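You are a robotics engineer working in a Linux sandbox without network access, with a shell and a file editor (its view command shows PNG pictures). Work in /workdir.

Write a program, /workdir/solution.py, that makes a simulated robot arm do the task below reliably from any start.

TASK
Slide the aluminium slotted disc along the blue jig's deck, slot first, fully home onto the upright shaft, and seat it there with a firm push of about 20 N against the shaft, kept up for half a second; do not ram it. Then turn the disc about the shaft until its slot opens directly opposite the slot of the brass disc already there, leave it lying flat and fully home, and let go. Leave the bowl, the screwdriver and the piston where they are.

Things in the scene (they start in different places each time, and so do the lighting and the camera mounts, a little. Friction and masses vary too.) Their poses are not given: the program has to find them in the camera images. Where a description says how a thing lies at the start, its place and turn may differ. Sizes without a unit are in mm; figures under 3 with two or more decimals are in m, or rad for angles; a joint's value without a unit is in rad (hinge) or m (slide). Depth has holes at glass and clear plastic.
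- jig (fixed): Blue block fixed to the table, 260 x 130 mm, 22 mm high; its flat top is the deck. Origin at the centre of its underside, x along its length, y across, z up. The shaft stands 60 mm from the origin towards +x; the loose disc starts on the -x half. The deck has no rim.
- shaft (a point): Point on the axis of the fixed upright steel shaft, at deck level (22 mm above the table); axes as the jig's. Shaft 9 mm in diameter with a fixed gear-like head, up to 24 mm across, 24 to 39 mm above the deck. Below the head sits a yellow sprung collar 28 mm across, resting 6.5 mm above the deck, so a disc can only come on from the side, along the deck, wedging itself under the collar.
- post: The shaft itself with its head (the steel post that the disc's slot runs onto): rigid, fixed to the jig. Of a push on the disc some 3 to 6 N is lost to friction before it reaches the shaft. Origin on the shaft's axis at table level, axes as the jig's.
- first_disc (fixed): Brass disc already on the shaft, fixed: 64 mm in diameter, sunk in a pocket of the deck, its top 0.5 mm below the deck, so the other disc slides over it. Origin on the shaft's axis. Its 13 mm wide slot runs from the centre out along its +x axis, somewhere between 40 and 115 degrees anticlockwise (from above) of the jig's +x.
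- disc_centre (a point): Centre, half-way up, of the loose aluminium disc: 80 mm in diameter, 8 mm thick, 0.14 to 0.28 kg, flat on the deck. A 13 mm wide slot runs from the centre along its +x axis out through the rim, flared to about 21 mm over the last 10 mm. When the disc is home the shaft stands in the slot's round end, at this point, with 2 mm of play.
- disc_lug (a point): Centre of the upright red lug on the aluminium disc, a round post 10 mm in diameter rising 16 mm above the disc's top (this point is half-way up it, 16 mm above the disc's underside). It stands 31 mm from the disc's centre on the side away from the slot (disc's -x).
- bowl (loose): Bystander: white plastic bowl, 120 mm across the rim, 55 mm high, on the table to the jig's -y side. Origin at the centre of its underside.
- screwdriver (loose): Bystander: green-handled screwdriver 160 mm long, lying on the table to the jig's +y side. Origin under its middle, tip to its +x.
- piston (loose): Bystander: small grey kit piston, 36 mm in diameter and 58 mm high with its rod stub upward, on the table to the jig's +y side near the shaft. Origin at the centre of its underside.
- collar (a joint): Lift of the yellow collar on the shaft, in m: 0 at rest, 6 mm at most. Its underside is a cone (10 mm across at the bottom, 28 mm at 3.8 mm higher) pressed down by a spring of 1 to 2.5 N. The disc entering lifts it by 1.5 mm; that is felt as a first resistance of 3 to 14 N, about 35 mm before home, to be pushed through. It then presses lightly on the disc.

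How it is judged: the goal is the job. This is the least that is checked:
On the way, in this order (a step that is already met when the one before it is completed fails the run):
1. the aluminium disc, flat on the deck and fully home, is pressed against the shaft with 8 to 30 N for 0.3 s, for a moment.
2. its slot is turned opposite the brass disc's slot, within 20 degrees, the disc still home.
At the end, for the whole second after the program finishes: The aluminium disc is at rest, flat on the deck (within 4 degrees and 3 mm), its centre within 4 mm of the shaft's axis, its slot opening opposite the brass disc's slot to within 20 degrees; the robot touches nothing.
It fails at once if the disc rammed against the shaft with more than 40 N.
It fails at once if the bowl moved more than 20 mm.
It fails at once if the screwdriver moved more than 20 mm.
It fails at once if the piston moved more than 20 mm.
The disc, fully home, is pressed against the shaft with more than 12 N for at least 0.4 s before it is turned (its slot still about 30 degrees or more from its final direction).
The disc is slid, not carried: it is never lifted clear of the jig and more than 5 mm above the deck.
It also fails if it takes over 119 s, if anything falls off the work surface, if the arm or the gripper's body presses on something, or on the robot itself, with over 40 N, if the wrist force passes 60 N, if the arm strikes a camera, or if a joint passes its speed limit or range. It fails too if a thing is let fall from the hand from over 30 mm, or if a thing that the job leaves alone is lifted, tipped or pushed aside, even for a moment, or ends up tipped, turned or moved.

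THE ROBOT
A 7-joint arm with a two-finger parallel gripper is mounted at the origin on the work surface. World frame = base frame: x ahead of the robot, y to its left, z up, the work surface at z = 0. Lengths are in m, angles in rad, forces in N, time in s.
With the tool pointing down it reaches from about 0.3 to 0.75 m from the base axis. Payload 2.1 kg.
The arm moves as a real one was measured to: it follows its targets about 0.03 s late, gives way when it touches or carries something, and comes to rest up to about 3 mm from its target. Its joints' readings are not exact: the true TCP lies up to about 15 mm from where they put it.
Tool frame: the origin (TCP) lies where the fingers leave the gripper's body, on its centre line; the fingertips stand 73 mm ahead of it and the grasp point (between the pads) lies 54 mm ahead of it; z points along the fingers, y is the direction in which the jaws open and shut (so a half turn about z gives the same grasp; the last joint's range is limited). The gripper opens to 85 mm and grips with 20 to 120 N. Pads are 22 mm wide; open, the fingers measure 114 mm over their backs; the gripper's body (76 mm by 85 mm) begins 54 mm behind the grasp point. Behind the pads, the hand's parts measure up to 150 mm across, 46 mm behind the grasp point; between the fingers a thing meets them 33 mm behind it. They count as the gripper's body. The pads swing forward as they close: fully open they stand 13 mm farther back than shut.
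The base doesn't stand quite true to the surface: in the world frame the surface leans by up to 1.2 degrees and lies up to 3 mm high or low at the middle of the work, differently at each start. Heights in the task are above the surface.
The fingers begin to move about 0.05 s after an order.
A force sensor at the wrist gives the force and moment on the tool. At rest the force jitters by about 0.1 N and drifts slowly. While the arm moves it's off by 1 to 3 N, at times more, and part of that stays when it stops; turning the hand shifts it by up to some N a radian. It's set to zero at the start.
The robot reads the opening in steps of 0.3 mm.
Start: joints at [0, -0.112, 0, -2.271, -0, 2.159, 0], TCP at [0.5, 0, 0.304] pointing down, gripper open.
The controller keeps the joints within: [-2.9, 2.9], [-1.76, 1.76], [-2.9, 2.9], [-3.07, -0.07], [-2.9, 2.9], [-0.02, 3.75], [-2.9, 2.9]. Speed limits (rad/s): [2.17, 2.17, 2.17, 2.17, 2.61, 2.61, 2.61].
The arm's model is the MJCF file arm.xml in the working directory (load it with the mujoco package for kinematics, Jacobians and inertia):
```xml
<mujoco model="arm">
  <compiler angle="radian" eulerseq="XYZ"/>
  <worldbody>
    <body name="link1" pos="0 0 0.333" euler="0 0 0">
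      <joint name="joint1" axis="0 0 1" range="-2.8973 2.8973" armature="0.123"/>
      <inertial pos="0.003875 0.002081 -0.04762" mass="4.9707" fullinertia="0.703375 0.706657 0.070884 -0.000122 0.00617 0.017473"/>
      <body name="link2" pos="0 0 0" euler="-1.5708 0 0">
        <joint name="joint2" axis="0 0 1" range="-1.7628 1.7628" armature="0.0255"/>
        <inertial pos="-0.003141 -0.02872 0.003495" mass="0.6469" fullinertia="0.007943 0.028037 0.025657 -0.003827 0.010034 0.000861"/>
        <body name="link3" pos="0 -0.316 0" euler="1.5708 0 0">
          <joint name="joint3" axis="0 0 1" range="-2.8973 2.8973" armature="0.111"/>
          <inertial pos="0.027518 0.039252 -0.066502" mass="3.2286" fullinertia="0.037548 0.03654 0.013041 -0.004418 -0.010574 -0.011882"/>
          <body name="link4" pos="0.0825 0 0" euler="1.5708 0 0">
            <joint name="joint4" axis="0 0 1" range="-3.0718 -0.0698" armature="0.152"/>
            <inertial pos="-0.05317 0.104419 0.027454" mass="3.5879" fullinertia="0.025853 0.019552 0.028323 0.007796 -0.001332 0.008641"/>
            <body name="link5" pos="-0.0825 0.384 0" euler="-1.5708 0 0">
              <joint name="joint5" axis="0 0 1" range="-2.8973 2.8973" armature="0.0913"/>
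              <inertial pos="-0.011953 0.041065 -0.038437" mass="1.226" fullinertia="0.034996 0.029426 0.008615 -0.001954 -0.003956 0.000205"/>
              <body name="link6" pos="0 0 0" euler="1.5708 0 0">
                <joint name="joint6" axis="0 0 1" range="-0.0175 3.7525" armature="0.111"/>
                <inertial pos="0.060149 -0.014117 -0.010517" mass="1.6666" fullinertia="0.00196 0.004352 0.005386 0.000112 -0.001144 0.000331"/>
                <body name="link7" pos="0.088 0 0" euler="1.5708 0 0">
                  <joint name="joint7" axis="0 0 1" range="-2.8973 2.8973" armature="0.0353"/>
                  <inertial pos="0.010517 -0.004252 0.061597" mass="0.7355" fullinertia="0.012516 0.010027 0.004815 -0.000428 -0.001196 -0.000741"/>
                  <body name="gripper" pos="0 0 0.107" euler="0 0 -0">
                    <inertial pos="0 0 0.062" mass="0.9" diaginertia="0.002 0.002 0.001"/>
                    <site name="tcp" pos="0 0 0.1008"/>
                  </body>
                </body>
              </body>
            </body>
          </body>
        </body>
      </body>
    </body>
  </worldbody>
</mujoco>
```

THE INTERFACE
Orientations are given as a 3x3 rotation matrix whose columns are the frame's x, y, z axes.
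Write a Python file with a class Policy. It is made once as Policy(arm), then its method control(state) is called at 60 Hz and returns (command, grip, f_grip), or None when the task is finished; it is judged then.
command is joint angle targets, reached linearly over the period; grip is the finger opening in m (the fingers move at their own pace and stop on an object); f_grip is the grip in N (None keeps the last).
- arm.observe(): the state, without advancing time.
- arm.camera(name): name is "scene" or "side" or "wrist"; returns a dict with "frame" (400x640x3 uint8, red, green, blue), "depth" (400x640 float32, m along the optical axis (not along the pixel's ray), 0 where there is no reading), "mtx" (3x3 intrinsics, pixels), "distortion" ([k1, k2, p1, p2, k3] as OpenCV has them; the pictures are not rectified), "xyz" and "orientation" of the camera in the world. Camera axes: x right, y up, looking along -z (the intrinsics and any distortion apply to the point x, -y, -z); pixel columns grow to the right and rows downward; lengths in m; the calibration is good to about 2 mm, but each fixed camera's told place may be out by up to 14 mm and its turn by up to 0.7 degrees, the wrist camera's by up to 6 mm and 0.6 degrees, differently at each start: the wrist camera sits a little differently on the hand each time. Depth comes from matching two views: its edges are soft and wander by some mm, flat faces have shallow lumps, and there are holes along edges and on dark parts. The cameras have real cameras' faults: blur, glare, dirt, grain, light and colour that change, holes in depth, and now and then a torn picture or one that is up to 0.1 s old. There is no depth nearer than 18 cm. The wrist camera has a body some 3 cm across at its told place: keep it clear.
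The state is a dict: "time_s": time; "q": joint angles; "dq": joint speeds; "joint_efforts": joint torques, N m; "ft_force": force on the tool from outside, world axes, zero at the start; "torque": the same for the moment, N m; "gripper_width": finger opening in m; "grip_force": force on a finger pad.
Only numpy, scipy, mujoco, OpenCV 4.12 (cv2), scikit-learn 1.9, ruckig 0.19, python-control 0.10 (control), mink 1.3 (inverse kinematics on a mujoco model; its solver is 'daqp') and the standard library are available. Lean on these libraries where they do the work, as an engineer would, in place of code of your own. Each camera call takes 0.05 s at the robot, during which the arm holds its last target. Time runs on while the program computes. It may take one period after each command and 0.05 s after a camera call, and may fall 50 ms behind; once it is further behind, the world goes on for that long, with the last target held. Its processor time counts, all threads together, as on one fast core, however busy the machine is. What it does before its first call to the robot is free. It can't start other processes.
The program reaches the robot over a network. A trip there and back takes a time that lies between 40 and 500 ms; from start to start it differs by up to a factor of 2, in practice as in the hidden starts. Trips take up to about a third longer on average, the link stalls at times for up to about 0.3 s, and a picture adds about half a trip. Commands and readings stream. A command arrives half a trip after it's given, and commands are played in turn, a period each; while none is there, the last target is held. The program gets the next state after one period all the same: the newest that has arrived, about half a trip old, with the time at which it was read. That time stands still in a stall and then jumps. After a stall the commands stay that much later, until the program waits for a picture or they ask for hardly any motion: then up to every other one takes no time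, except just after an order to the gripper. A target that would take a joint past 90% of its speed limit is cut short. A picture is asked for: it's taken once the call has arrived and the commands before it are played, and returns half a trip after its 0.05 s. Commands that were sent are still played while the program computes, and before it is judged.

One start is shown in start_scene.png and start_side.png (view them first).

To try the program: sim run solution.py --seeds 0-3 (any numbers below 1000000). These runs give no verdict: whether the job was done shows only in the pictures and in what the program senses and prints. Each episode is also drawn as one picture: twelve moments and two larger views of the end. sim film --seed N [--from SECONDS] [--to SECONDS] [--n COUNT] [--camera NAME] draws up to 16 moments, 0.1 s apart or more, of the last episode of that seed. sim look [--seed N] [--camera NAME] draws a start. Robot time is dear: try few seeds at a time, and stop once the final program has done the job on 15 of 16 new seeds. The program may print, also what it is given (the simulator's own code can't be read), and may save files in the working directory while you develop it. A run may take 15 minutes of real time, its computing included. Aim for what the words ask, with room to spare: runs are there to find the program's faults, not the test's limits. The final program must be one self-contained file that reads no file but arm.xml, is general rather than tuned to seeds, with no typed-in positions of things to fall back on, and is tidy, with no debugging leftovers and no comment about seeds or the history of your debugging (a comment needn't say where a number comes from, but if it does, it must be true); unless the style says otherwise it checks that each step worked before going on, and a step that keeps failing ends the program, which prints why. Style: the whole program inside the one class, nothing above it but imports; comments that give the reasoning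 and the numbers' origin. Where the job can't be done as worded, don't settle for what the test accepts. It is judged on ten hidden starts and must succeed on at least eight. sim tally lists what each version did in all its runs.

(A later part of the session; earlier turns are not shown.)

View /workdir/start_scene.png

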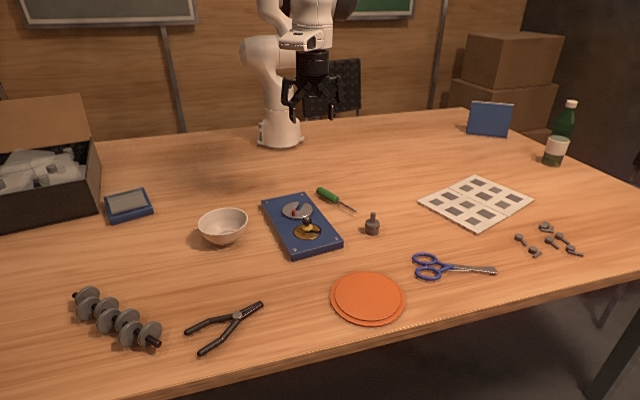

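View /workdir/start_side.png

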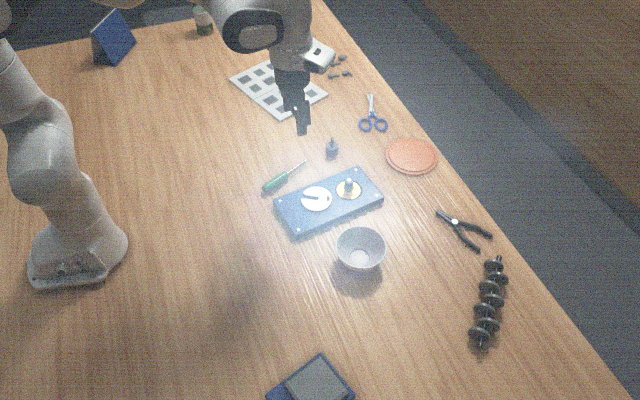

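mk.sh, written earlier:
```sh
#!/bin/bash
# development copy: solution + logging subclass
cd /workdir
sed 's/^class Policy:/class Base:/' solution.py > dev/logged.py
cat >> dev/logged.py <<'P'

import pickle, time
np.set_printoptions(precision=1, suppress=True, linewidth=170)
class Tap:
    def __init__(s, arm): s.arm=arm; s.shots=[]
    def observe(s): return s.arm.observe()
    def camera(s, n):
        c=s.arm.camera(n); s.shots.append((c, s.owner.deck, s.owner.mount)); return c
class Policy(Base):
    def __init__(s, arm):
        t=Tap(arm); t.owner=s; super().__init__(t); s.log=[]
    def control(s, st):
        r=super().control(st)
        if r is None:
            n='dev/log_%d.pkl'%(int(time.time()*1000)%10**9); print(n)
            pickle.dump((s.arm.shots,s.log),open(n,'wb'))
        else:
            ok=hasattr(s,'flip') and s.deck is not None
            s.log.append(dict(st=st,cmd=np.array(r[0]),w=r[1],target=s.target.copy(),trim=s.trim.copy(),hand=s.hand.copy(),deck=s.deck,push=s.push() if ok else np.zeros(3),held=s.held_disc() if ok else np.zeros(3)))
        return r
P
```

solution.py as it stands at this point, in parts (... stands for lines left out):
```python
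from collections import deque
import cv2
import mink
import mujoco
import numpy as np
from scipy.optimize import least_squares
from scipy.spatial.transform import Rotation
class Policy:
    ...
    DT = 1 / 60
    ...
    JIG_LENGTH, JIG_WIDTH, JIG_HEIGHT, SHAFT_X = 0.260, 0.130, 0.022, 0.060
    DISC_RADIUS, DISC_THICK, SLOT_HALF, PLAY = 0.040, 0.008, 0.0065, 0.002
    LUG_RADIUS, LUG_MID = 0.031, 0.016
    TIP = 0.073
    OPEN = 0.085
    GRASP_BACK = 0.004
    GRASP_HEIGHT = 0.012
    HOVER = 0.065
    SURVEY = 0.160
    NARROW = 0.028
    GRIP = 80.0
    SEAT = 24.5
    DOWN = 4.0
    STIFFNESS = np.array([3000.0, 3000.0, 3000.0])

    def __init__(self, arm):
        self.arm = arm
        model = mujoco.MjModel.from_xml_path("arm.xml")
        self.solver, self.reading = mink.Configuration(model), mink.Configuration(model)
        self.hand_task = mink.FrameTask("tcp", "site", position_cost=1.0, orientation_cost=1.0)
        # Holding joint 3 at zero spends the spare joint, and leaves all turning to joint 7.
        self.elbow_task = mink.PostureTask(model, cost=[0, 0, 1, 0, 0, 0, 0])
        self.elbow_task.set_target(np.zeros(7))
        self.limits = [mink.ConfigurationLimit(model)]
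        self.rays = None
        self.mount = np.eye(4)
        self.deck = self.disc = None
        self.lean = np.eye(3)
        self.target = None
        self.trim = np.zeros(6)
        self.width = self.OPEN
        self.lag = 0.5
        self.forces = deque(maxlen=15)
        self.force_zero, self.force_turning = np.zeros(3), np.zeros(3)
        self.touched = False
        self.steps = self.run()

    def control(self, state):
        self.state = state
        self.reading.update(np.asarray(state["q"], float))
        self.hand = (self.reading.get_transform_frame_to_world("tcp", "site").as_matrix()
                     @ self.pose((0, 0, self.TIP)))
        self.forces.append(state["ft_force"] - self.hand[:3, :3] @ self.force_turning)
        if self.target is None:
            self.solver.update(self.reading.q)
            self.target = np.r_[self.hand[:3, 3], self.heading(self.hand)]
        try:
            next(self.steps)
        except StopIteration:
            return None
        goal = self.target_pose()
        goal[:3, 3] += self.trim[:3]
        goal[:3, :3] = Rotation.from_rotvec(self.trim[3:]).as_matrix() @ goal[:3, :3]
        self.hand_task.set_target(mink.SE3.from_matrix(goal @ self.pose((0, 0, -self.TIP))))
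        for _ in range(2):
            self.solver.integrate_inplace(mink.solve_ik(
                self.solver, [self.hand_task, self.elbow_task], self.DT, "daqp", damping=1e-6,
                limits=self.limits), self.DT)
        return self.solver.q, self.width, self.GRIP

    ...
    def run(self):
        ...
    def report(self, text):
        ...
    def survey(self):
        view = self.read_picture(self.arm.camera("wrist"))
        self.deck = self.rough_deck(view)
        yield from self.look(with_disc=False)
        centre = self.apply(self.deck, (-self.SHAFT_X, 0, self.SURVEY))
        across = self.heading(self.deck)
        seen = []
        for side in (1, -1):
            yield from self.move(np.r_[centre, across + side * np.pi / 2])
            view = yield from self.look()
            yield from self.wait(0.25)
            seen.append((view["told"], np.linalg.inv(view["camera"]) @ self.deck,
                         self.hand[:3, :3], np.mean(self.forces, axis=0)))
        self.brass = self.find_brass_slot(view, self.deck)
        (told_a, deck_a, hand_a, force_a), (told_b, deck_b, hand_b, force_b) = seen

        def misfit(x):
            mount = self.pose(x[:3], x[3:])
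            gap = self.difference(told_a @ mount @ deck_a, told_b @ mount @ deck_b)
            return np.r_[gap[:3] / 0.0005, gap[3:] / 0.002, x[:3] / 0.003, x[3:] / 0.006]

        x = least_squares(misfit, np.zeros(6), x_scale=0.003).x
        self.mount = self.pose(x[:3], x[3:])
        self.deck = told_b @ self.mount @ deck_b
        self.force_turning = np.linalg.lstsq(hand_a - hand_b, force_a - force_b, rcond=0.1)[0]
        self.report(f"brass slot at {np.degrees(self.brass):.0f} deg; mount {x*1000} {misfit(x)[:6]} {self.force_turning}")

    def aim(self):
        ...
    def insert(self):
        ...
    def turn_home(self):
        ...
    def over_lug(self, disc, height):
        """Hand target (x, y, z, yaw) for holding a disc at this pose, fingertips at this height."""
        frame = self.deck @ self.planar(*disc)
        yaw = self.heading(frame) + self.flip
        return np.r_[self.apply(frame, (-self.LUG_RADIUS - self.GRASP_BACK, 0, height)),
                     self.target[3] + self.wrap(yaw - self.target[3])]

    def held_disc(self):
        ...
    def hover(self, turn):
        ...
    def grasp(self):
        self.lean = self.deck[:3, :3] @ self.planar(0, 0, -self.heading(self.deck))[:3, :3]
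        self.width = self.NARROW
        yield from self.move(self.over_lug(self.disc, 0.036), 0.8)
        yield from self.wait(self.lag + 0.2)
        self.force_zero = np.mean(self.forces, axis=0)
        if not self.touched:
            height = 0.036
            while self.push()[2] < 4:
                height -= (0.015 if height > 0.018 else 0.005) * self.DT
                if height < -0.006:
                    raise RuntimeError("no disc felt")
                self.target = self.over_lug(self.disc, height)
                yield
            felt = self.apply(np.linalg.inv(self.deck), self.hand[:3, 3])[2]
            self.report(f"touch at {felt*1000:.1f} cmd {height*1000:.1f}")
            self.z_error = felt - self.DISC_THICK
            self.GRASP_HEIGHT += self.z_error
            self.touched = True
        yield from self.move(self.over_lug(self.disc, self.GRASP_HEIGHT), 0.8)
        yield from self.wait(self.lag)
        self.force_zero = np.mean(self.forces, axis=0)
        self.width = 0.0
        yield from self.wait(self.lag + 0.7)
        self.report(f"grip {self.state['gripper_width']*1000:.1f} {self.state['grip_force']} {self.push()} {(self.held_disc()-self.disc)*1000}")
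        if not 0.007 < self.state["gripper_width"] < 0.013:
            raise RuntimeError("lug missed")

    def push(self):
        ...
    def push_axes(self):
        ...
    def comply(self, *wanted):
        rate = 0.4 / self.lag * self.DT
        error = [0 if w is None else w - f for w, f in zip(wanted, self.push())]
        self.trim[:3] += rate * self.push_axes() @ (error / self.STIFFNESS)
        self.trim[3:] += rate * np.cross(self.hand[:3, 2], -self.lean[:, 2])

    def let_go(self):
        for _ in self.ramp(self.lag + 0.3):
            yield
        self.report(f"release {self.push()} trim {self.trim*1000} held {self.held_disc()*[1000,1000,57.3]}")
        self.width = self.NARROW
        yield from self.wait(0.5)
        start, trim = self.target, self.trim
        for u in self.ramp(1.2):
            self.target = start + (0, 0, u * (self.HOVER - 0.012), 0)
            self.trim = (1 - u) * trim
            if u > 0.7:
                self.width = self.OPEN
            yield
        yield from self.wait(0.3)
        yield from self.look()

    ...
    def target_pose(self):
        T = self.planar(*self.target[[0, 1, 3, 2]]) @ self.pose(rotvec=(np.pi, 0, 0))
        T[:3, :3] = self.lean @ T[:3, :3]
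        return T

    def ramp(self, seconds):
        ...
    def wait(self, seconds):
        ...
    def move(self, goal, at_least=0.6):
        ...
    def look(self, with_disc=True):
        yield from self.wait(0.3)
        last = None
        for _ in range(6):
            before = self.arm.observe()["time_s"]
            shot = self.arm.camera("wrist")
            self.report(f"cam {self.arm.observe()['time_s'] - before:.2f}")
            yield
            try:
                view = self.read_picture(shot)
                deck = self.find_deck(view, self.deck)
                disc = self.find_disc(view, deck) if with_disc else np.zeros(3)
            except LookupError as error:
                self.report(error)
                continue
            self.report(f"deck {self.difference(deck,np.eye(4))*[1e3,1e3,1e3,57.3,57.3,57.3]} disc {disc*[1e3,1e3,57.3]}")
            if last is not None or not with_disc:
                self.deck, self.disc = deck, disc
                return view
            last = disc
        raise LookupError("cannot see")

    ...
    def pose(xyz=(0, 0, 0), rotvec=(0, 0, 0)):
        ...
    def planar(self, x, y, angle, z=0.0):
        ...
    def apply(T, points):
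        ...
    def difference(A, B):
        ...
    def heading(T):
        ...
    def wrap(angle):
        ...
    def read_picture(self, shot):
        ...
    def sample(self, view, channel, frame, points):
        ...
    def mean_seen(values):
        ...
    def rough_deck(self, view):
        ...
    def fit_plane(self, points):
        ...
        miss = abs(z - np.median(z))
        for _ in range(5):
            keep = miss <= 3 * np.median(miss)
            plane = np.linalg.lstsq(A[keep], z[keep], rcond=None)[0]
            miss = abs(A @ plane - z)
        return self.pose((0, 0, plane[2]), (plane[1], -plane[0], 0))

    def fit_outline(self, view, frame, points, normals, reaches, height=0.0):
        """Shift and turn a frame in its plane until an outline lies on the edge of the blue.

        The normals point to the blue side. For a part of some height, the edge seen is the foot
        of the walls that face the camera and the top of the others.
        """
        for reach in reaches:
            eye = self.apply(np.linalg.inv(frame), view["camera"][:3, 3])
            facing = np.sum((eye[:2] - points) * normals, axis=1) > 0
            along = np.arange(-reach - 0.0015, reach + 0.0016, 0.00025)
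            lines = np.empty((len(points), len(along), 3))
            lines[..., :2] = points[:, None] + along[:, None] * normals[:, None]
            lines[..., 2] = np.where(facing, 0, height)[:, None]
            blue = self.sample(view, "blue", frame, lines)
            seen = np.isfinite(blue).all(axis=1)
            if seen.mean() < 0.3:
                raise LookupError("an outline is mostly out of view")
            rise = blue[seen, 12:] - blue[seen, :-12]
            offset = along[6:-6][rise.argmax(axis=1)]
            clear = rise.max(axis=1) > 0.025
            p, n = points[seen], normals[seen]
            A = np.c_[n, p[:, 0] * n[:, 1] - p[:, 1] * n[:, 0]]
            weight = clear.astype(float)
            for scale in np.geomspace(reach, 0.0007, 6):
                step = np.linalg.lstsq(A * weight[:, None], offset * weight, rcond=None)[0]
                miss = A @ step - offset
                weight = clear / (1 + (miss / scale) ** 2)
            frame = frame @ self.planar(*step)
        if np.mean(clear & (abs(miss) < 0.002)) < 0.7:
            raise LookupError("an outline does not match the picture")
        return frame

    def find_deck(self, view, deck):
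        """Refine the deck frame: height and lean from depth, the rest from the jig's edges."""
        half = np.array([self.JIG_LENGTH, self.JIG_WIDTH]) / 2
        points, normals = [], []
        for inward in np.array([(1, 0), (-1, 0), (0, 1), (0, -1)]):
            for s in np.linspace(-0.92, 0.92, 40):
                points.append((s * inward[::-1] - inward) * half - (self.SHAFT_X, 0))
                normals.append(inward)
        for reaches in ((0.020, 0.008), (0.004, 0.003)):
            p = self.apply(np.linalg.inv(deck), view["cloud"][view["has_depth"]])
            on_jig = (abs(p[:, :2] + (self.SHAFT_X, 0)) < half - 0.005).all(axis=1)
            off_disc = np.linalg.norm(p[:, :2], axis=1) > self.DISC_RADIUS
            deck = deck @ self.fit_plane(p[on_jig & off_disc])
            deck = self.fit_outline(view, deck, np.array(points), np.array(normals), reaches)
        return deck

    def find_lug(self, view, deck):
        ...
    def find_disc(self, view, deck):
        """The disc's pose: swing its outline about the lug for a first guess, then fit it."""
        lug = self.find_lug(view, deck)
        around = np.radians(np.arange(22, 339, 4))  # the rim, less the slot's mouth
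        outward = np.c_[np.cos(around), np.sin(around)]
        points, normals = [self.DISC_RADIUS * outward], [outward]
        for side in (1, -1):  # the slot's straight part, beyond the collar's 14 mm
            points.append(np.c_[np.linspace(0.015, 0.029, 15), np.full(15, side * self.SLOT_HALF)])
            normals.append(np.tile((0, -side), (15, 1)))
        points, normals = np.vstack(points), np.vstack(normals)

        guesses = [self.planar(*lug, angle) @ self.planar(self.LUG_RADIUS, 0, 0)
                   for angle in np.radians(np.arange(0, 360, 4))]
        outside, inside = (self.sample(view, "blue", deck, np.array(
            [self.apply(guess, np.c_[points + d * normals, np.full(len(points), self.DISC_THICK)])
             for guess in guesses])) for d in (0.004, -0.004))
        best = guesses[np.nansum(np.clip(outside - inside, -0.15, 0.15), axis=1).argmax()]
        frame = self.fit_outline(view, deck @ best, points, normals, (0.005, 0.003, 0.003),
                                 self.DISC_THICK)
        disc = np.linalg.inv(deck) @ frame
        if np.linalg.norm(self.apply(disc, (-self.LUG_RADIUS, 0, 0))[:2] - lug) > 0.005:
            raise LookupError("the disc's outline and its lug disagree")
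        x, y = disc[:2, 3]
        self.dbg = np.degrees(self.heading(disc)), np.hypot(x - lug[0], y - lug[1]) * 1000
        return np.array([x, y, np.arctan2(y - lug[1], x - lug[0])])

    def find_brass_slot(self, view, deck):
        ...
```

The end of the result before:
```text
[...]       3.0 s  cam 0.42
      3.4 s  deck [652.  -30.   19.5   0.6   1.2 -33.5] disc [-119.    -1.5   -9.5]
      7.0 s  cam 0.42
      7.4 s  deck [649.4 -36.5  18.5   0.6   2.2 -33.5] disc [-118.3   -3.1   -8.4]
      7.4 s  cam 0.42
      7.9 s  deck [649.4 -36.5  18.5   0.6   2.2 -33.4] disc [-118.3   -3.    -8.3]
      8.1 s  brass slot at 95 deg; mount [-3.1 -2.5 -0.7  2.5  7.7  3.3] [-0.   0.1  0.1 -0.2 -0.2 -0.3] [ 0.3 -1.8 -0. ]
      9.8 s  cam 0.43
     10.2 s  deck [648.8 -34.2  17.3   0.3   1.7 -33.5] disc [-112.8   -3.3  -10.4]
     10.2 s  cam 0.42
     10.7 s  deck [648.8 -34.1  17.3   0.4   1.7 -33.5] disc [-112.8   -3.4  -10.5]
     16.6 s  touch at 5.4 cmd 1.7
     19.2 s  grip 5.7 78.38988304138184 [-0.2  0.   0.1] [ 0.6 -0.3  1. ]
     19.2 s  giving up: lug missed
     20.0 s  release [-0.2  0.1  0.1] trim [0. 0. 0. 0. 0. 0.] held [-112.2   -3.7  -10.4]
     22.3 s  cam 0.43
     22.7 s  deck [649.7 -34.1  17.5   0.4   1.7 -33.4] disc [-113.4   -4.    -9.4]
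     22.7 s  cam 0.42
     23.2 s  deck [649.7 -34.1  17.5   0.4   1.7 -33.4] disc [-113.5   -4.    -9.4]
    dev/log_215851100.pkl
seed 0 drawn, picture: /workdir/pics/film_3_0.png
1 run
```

```bash
cd /workdir && cat > dev/ov.py <<'E'
import pickle,glob,numpy as np,cv2,sys,time,os
sys.path.insert(0,'.')
from solution import Policy
np.set_printoptions(precision=1,suppress=True,linewidth=170)
f=sys.argv[1] if len(sys.argv)>1 else max(glob.glob('dev/log_*'),key=os.path.getmtime)
shots,log=pickle.load(open(f,'rb'));P=Policy(None);ims=[];last=None
for c,deck,mount in shots:
    if deck is None or (last is not None and np.linalg.norm(last-c['xyz'])<.002): continue
    last=np.array(c['xyz']);P.mount=mount;v=P.read_picture(c);d=None
    try:
        deck=P.find_deck(v,deck); d=P.find_disc(v,deck)
        print(P.difference(deck,np.eye(4))*[1e3,1e3,1e3,57.3,57.3,57.3],d*[1e3,1e3,57.3],np.array(getattr(P,'dbg',0)))
    except LookupError as e: print(e)
    x,y=np.meshgrid(np.arange(-.2,.08,.0005),np.arange(.075,-.075,-.0005))
    for i in range(3): v[i]=c['frame'][...,2-i].astype('f4')
    im=np.nan_to_num(np.dstack([P.sample(v,i,deck,np.dstack([x,y,0*x])) for i in range(3)])).astype('u1').copy()
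    px=lambda a,b:(int(round((a+.2)*2000)),int(round((.075-b)*2000)))
    cv2.rectangle(im,px(-.19,.065),px(.07,-.065),(0,0,255));cv2.circle(im,px(0,0),64,(0,255,255))
    if d is not None: cv2.circle(im,px(*d[:2]),80,(0,255,0));cv2.line(im,px(*d[:2]),px(d[0]+.04*np.cos(d[2]),d[1]+.04*np.sin(d[2])),(0,255,0))
    ims.append(np.hstack([cv2.resize(c['frame'][...,::-1],(480,300)),im]))
if len(ims)%2: ims.append(0*ims[0])
cv2.imwrite('dev/t.png',np.vstack([np.hstack(ims[i:i+2]) for i in range(0,len(ims),2)]))
E
python dev/ov.py; sim film --seed 0 --from 15 --to 21 --n 6 --camera wrist
```

View /workdir/dev/t.png

```text
[652.1 -33.1  16.9   0.1   1.5 -33.4] [-116.4   -0.3   -8.8] [-10.5  29.5]
[652.  -30.   19.4   0.6   1.2 -33.4] [-119.    -1.5   -9.5] [-8.3 28.5]
[649.4 -36.5  18.5   0.6   2.2 -33.5] [-118.3   -3.1   -8.4] [-11.8  30.4]
[648.8 -34.2  17.3   0.3   1.7 -33.5] [-112.8   -3.3  -10.4] [-9.  30.6]
[649.7 -34.1  17.5   0.4   1.7 -33.4] [-113.4   -4.    -9.4] [-7.6 30.6]
picture: /workdir/pics/part_0_0.png
```

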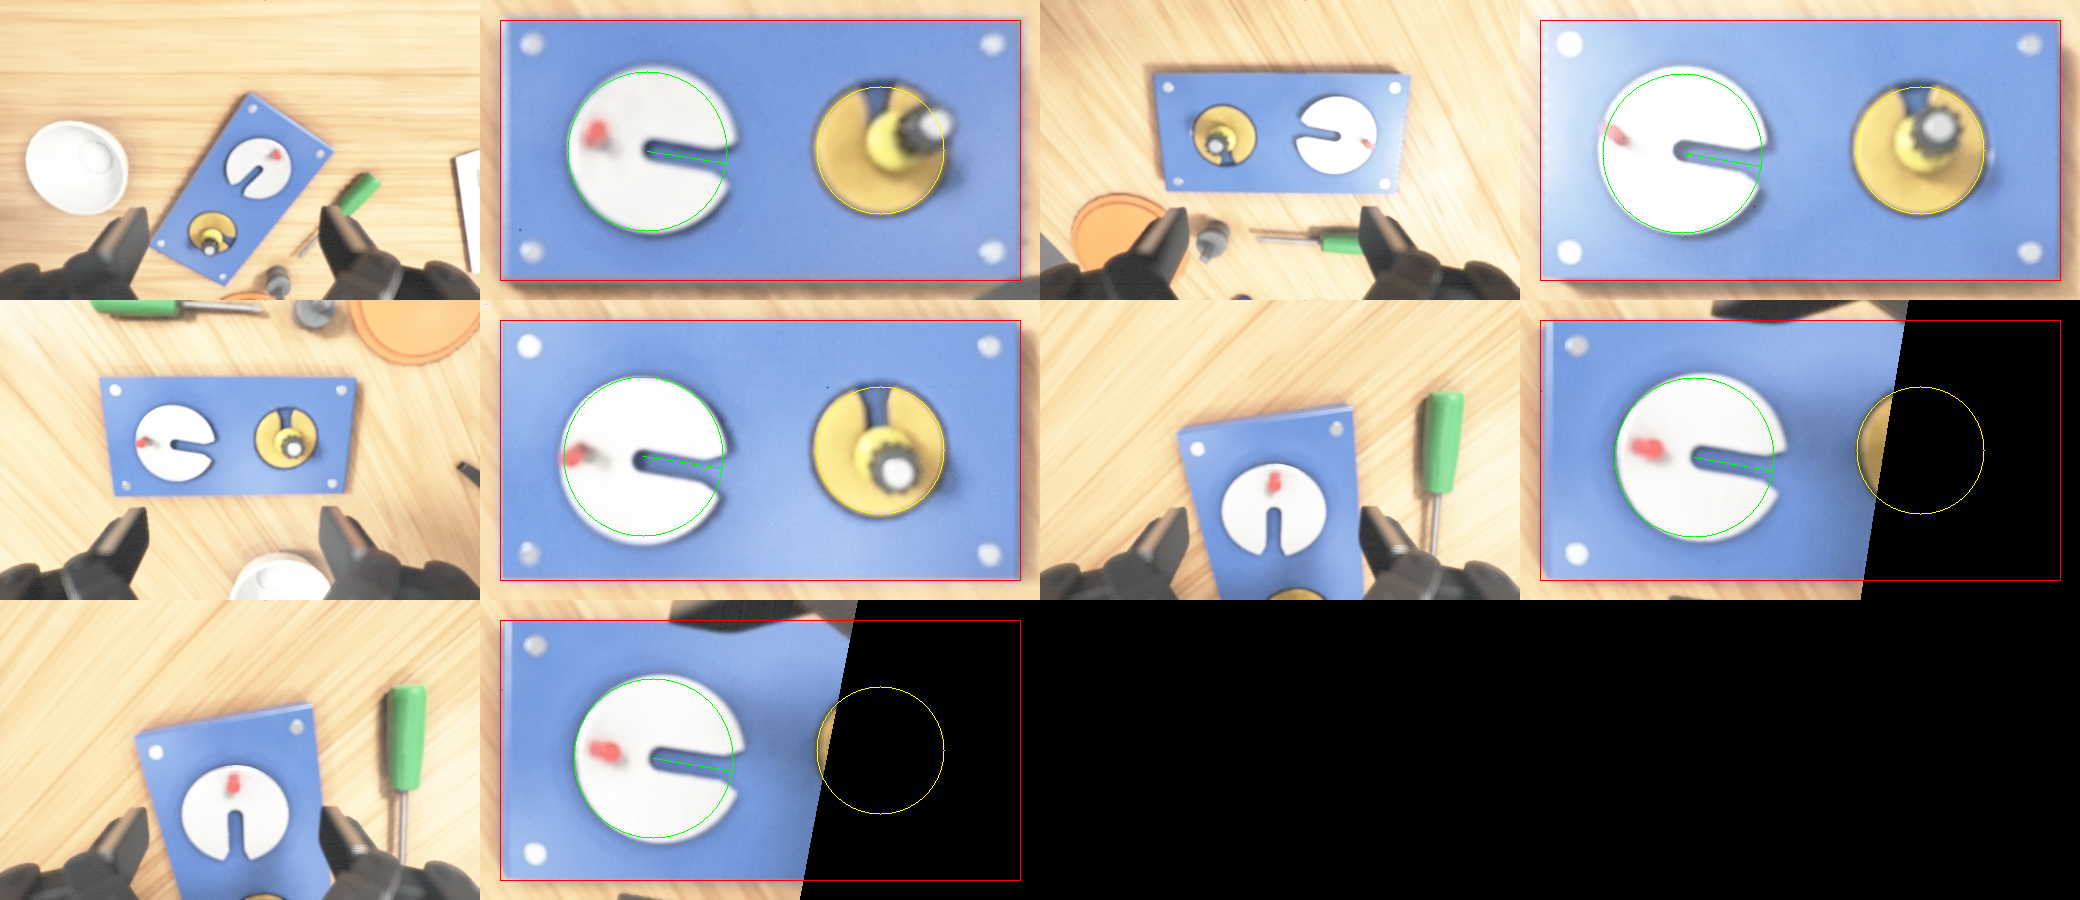

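View /workdir/pics/part_0_0.png

```bash
cd /workdir && cat > dev/pl.py <<'E'
import pickle,glob,numpy as np,sys,os
import matplotlib; matplotlib.use('Agg'); import matplotlib.pyplot as plt
f=sys.argv[1] if len(sys.argv)>1 and sys.argv[1]!='-' else max(glob.glob('dev/log_*'),key=os.path.getmtime)
shots,L=pickle.load(open(f,'rb'))
t0,t1=(float(sys.argv[2]),float(sys.argv[3])) if len(sys.argv)>3 else (8,200)
L=[l for l in L if t0<l['st']['time_s']<t1]
g=lambda k:np.array([l[k] for l in L]); s=lambda k:np.array([l['st'][k] for l in L]); t=s('time_s')
H=np.array([np.linalg.inv(l['deck'])@l['hand'] for l in L])
fig,a=plt.subplots(7,1,figsize=(18,16),sharex=True)
a[0].plot(t,g('push'));a[0].legend(['along','across','down'])
a[1].plot(t,H[:,2,3]*1e3);a[1].set_ylim(0,20);a[1].set_ylabel('tip z')
a[2].plot(t,g('held')[:,:2]*1e3);a[2].set_ylim(-12,12);a[2].set_ylabel('disc xy')
a[3].plot(t,H[:,:2,2]*57.3);a[3].set_ylabel('tilt')
a[4].plot(t,g('trim')*1e3);a[4].legend(list('xyzabc'))
a[5].plot(t,s('gripper_width')*1e3,t,s('grip_force')/4);a[5].set_ylim(0,30)
a[6].plot(t,s('torque'))
for x in a:x.grid()
plt.tight_layout();plt.savefig('dev/k.png',dpi=80)
E
python dev/pl.py - 10 22
```

View /workdir/dev/k.png

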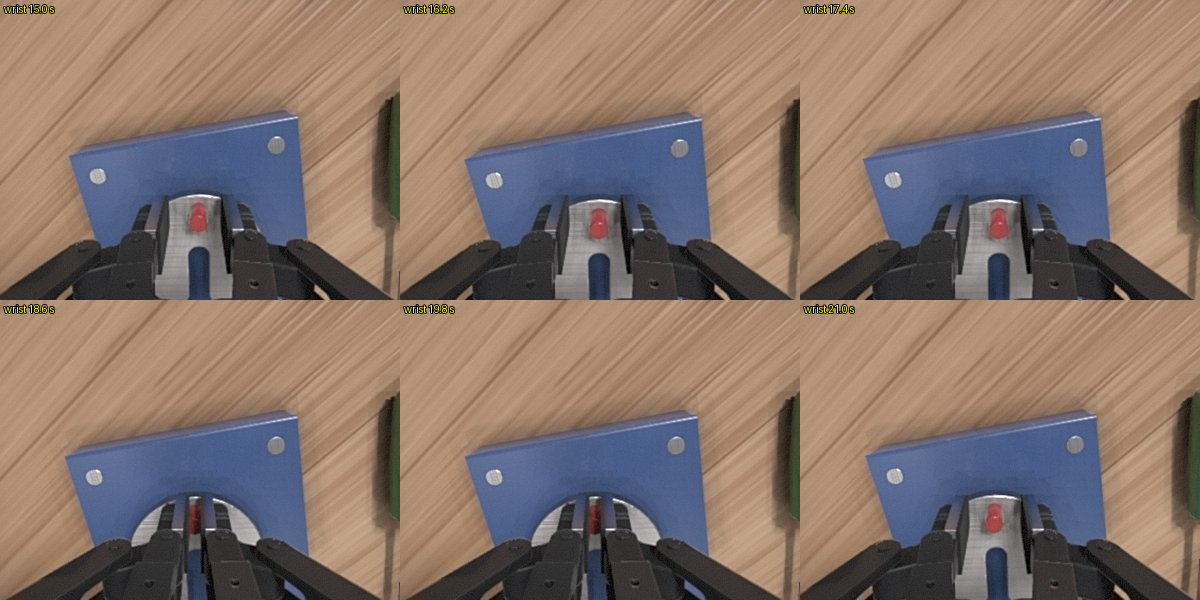

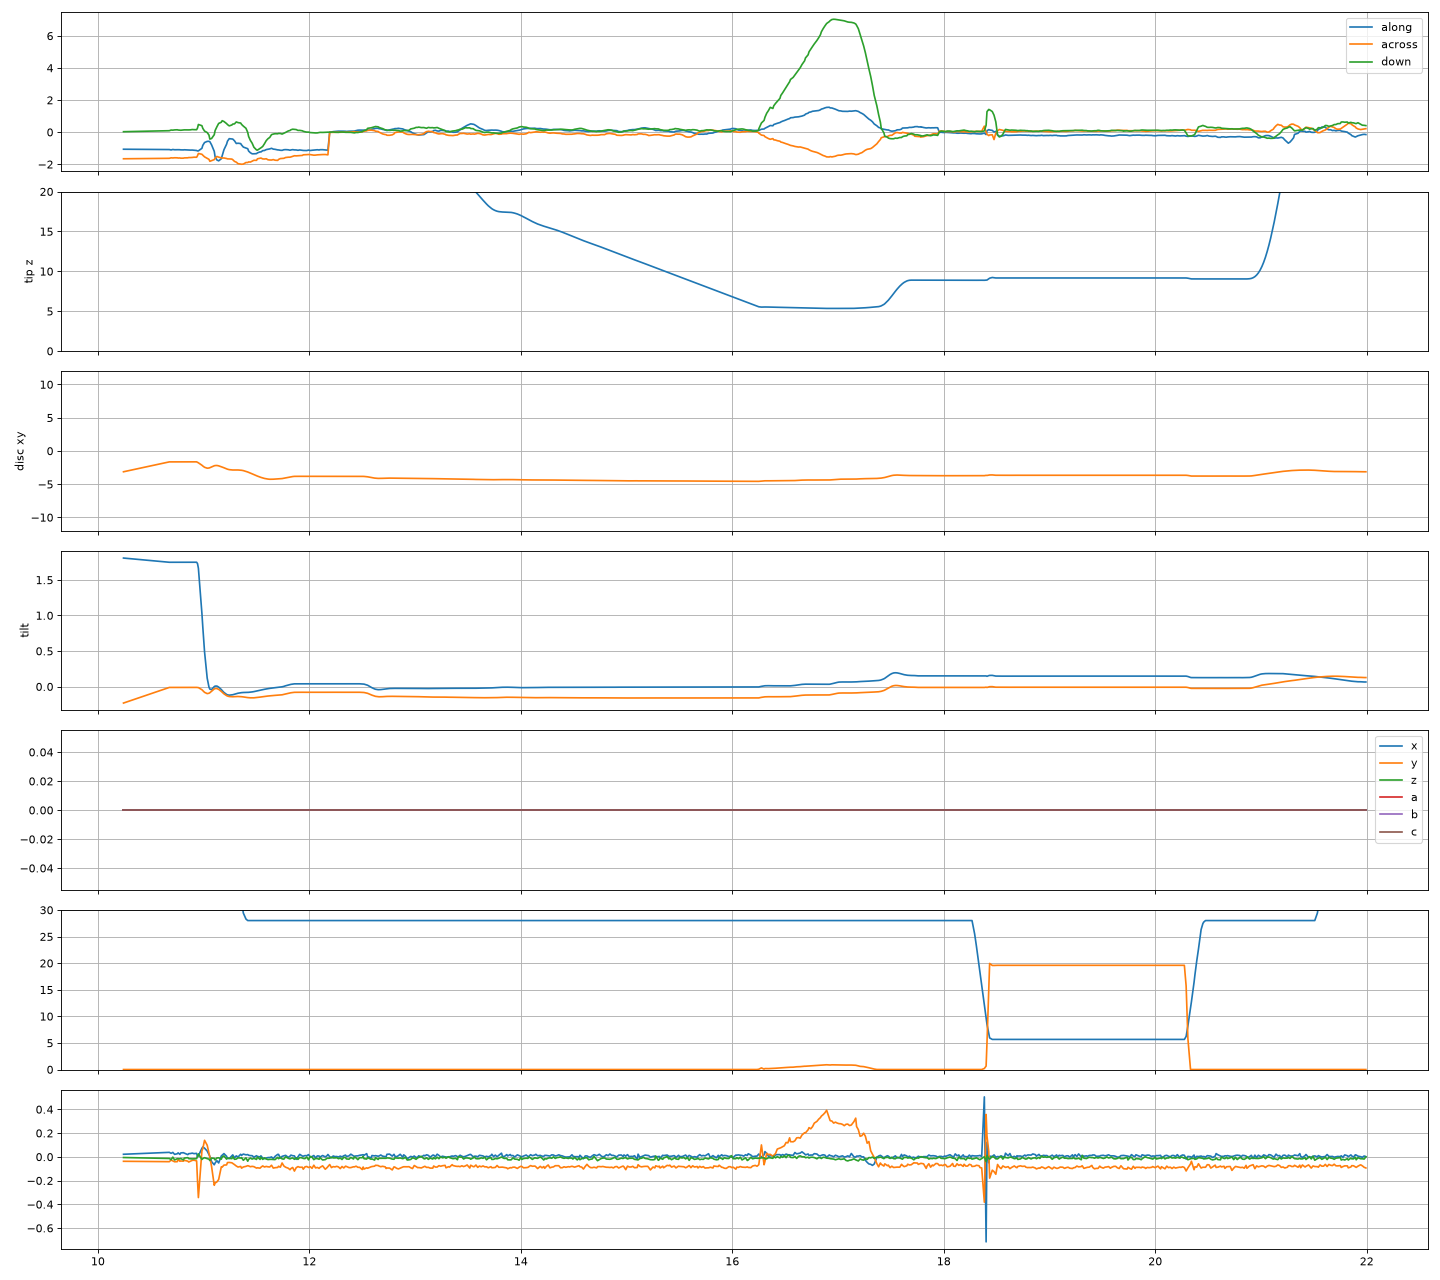

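```bash
cd /workdir && python - <<'E'
s=open('solution.py').read()
def rep(a,b,n=1):
    global s
    assert s.count(a)>=1,a
    s=s.replace(a,b)
rep("        self.lean = np.eye(3)\n","")
rep("self.heading(self.hand)]","self.heading(self.hand), 0, 0]")
rep("np.r_[centre, across + side * np.pi / 2]","np.r_[centre, across + side * np.pi / 2, 0, 0]")
rep("self.target[3] + self.wrap(yaw - self.target[3])]","self.target[3] + self.wrap(yaw - self.target[3]), -frame[1, 2], frame[0, 2]]")
rep("        self.lean = self.deck[:3, :3] @ self.planar(0, 0, -self.heading(self.deck))[:3, :3]\n","")
rep("-self.lean[:, 2]","-self.deck[:3, 2]")
rep("(0, 0, u * (self.HOVER - 0.012), 0)","(0, 0, u * (self.HOVER - 0.012), 0, 0, 0)")
rep('''        T = self.planar(*self.target[[0, 1, 3, 2]]) @ self.pose(rotvec=(np.pi, 0, 0))
        T[:3, :3] = self.lean @ T[:3, :3]
        return T
''','''        x, y, z, yaw, *lean = self.target
        return (self.pose((x, y, z), (*lean, 0)) @ self.planar(0, 0, yaw)
                @ self.pose(rotvec=(np.pi, 0, 0)))
''')
rep("0.007 < self.state","0.003 < self.state")
rep("[3000.0, 3000.0, 3000.0]","[2200.0, 2200.0, 2200.0]")
rep("self.lag = 0.5","self.lag = 0.43")
rep('''reaches, height=0.0):''','''reaches, top, foot, sign):''')
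rep('''The normals point to the blue side. For a part of some height, the edge seen is the foot
        of the walls that face the camera and the top of the others.''','''The normals point out of the part; sign is 1 if the blue is outside it, -1 if inside. The
        edge seen is the foot of the walls that face the camera and the top of the others.''')
rep("np.where(facing, 0, height)","np.where(facing, foot, top)")
rep("rise = blue[seen, 12:] - blue[seen, :-12]","rise = sign * (blue[seen, 12:] - blue[seen, :-12])")
rep("for inward in","for outward in")
rep("(s * inward[::-1] - inward)","(s * outward[::-1] + outward)")
rep("normals.append(inward)","normals.append(outward)")
rep("np.array(normals), reaches)","np.array(normals), reaches,\n                                    top=0, foot=-self.JIG_HEIGHT, sign=-1)")
rep('''                                 self.DISC_THICK)
''','''                                 top=self.DISC_THICK, foot=0, sign=1)
''')
rep('''            self.report(f"cam {self.arm.observe()['time_s'] - before:.2f}")\n''','')
open('solution.py','w').write(s)
E
python dev/ov.py; dev/mk.sh && sim run dev/logged.py --seeds 0; python dev/pl.py - 20 100
```

View /workdir/dev/k.png

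```text
[654.1 -32.4  16.9   0.1   1.5 -33.3] [-117.6   -1.8   -8.9] [-10.5  29.5]
[652.1 -29.8  19.4   0.6   1.2 -33.5] [-119.    -1.8   -9.5] [-8.3 28.4]
[649.1 -36.9  18.5   0.6   2.2 -33.4] [-118.3   -2.4   -8.3] [-12.1  30.4]
[652.4 -36.4  17.2   0.3   1.7 -33.5] [-117.    -3.4  -10.4] [-9.1 30.6]
[652.7 -36.1  17.4   0.4   1.7 -33.4] [-117.    -4.    -9.3] [-7.7 30.5]
seed 0: ran (56.64 s, 0.12 s of it while the program computed)
  peaks (forces smoothed over 0.04 s; joint_speed as a share of its limit): {'wrist_N': 24.86, 'joint_speed': 0.75}
  printed:
      1.1 s  deck [654.1 -32.4  16.9   0.1   1.5 -33.3] disc [0. 0. 0.]
      3.0 s  deck [652.1 -29.8  19.5   0.6   1.2 -33.5] disc [-118.9   -1.8   -9.5]
      3.5 s  deck [652.1 -29.8  19.5   0.6   1.2 -33.5] disc [-118.9   -1.8   -9.7]
      7.4 s  deck [649.1 -36.9  18.5   0.6   2.2 -33.4] disc [-118.3   -2.5   -8.6]
      7.9 s  deck [649.1 -36.9  18.5   0.6   2.2 -33.4] disc [-118.4   -2.4   -8.4]
      8.1 s  brass slot at 95 deg; mount [-3.1 -2.8 -0.8  2.7  7.6  3.2] [-0.   0.1  0.1 -0.2 -0.2 -0.5] [ 0.3 -1.8 -0. ]
     10.2 s  deck [652.4 -35.8  17.2   0.4   1.8 -33.4] disc [-117.3   -3.4  -10.7]
     10.7 s  deck [652.3 -35.9  17.3   0.4   1.7 -33.4] disc [-117.2   -3.4  -10.7]
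     16.6 s  touch at 5.3 cmd 1.6
     19.0 s  grip 5.7 78.38322043418884 [-0.2 -0.   0. ] [ 0.5 -0.1  1.8]
     20.9 s  release [-0.2 -0.   3.8] trim [-0.   0.  -1.3  0.3  1.9  0. ] held [-116.3    1.2   -0. ]
     23.7 s  deck [652.5 -36.1  17.3   0.4   1.7 -33.4] disc [-116.9    1.1    1. ]
     24.1 s  deck [652.5 -36.1  17.3   0.4   1.7 -33.4] disc [-116.9    1.     0.9]
     27.9 s  grip 5.7 78.34041953086853 [ 0.  -0.1 -0.1] [-0.2 -0.6 -0.4]
     47.9 s  seated [23.8 -1.4  6.6] left -2.6 travel 20.2
     50.1 s  release [ 0.7  1.4 -1.3] trim [ -0.2  -0.5   4.  -11.3 -23.   -0.1] held [ 1.5  0.8 -0.4]
     52.9 s  an outline is mostly out of view
     53.3 s  an outline is mostly out of view
     53.8 s  an outline is mostly out of view
     54.2 s  an outline is mostly out of view
     54.7 s  an outline is mostly out of view
     55.1 s  an outline is mostly out of view
     55.1 s  giving up: cannot see
    dev/log_216079155.pkl
seed 0 drawn, picture: /workdir/pics/film_4_0.png
1 run
```

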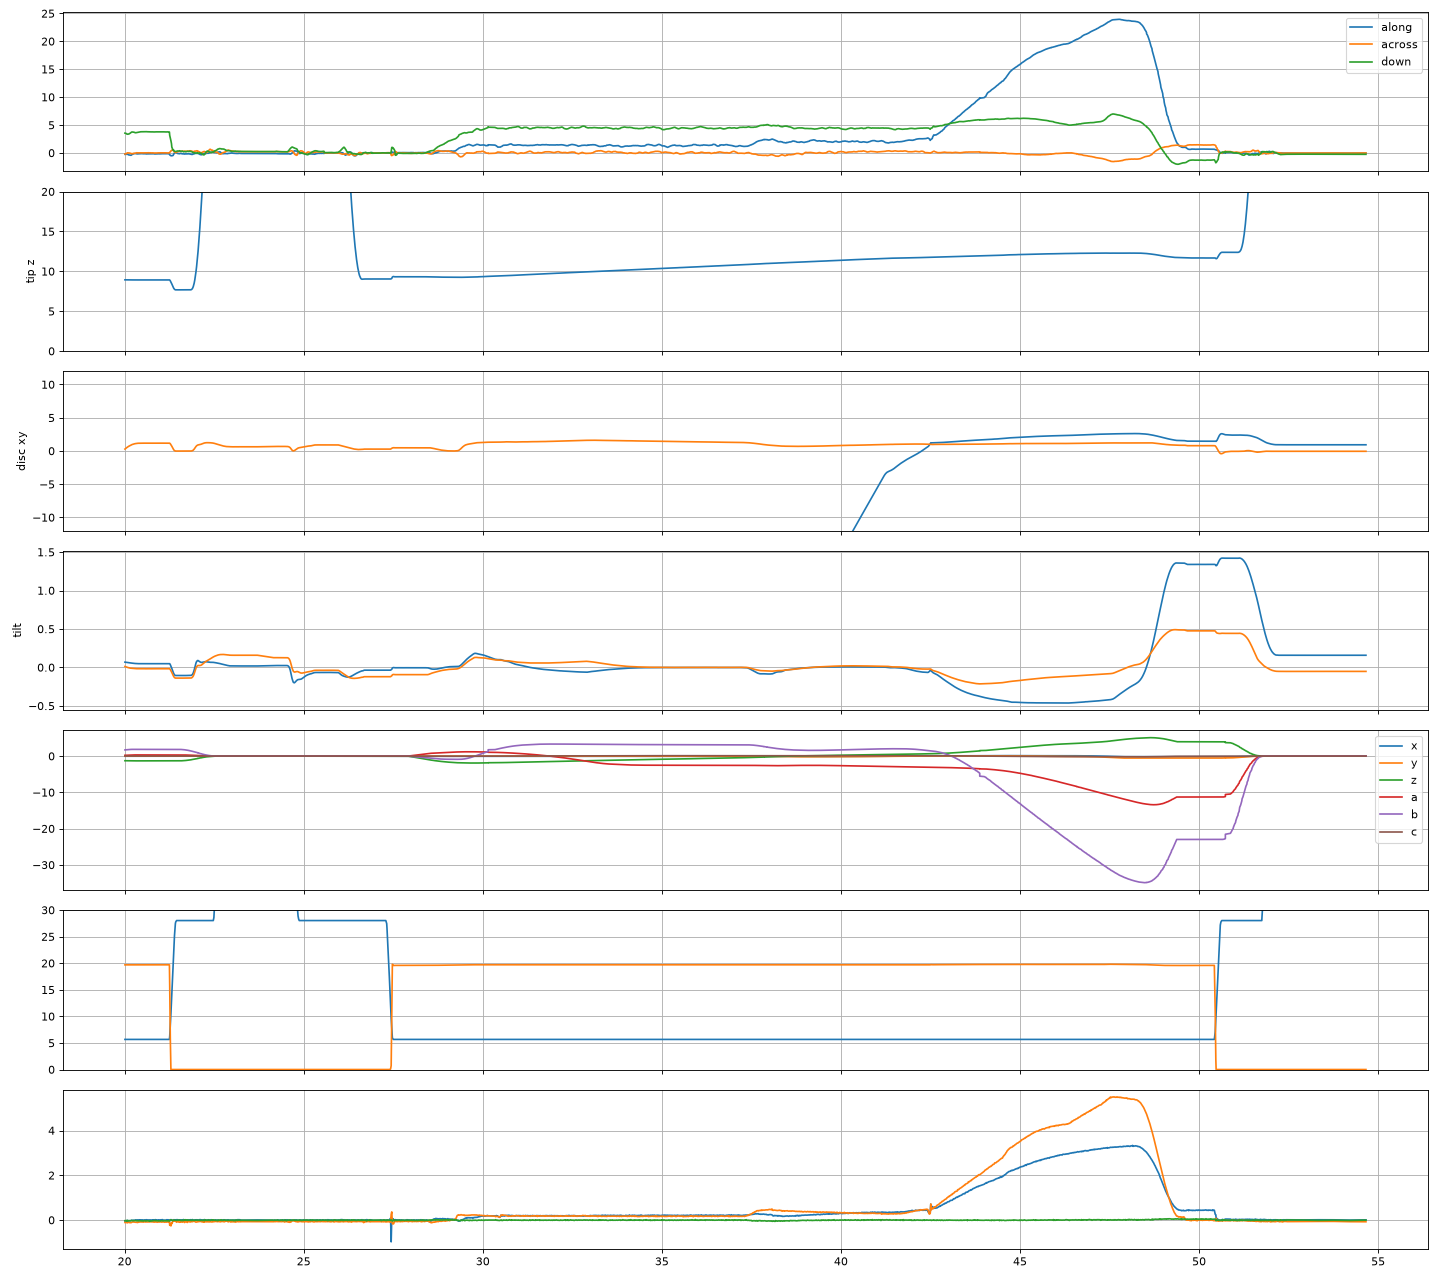

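```bash
cd /workdir && cat > dev/id.py <<'E'
import pickle,glob,numpy as np,sys,os,mujoco
import matplotlib; matplotlib.use('Agg'); import matplotlib.pyplot as plt
np.set_printoptions(precision=3,suppress=True,linewidth=170)
f=max(glob.glob('dev/log_*'),key=os.path.getmtime)
shots,L=pickle.load(open(f,'rb'))
m=mujoco.MjModel.from_xml_path('arm.xml');d=mujoco.MjData(m)
t=np.array([l['st']['time_s'] for l in L]);q=np.array([l['st']['q'] for l in L]);c=np.array([l['cmd'] for l in L])
I=np.where((t>36)&(t<50))[0];T=[];E=[];T2=[]
for i in I:
    d.qpos[:]=q[i];mujoco.mj_forward(m,d);J=np.zeros((3,7));mujoco.mj_jac(m,d,J,None,L[i]['hand'][:3,3],m.body('gripper').id)
    T.append(-J.T@L[i]['st']['ft_force']);T2.append(L[i]['st']['joint_efforts']-d.qfrc_bias);E.append(c[i-16]-q[i])
T,T2,E=map(np.array,(T,T2,E))
fig,a=plt.subplots(2,4,figsize=(18,9));a=a.ravel()
for j in range(7): a[j].plot(E[:,j],T[:,j],E[:,j],T2[:,j]);a[j].grid();print(j+1,np.polyfit(E[:,j],T2[:,j],1))
plt.tight_layout();plt.savefig('dev/k.png',dpi=70)
E
python dev/id.py; python dev/ov.py
```

View /workdir/dev/k.png

View /workdir/dev/t.png

```text
1 [690.491  -0.916]
2 [91.982 -0.185]
3 [883.562  -1.379]
4 [335.258  -1.661]
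5 [101.357  -0.019]
6 [149.436   0.361]
7 [35.892 -0.064]
[654.1 -32.4  16.9   0.1   1.5 -33.3] [-117.6   -1.8   -8.9] [-10.5  29.5]
[652.1 -29.8  19.5   0.6   1.2 -33.5] [-118.9   -1.8   -9.5] [-8.5 28.6]
[649.1 -36.9  18.5   0.6   2.2 -33.4] [-118.3   -2.5   -8.6] [-11.8  30.4]
[652.4 -35.8  17.2   0.4   1.8 -33.4] [-117.3   -3.4  -10.7] [-8.4 30.5]
[652.5 -36.1  17.3   0.4   1.7 -33.4] [-116.9    1.1    1. ] [ 2.5 30.5]
an outline is mostly out of view
```

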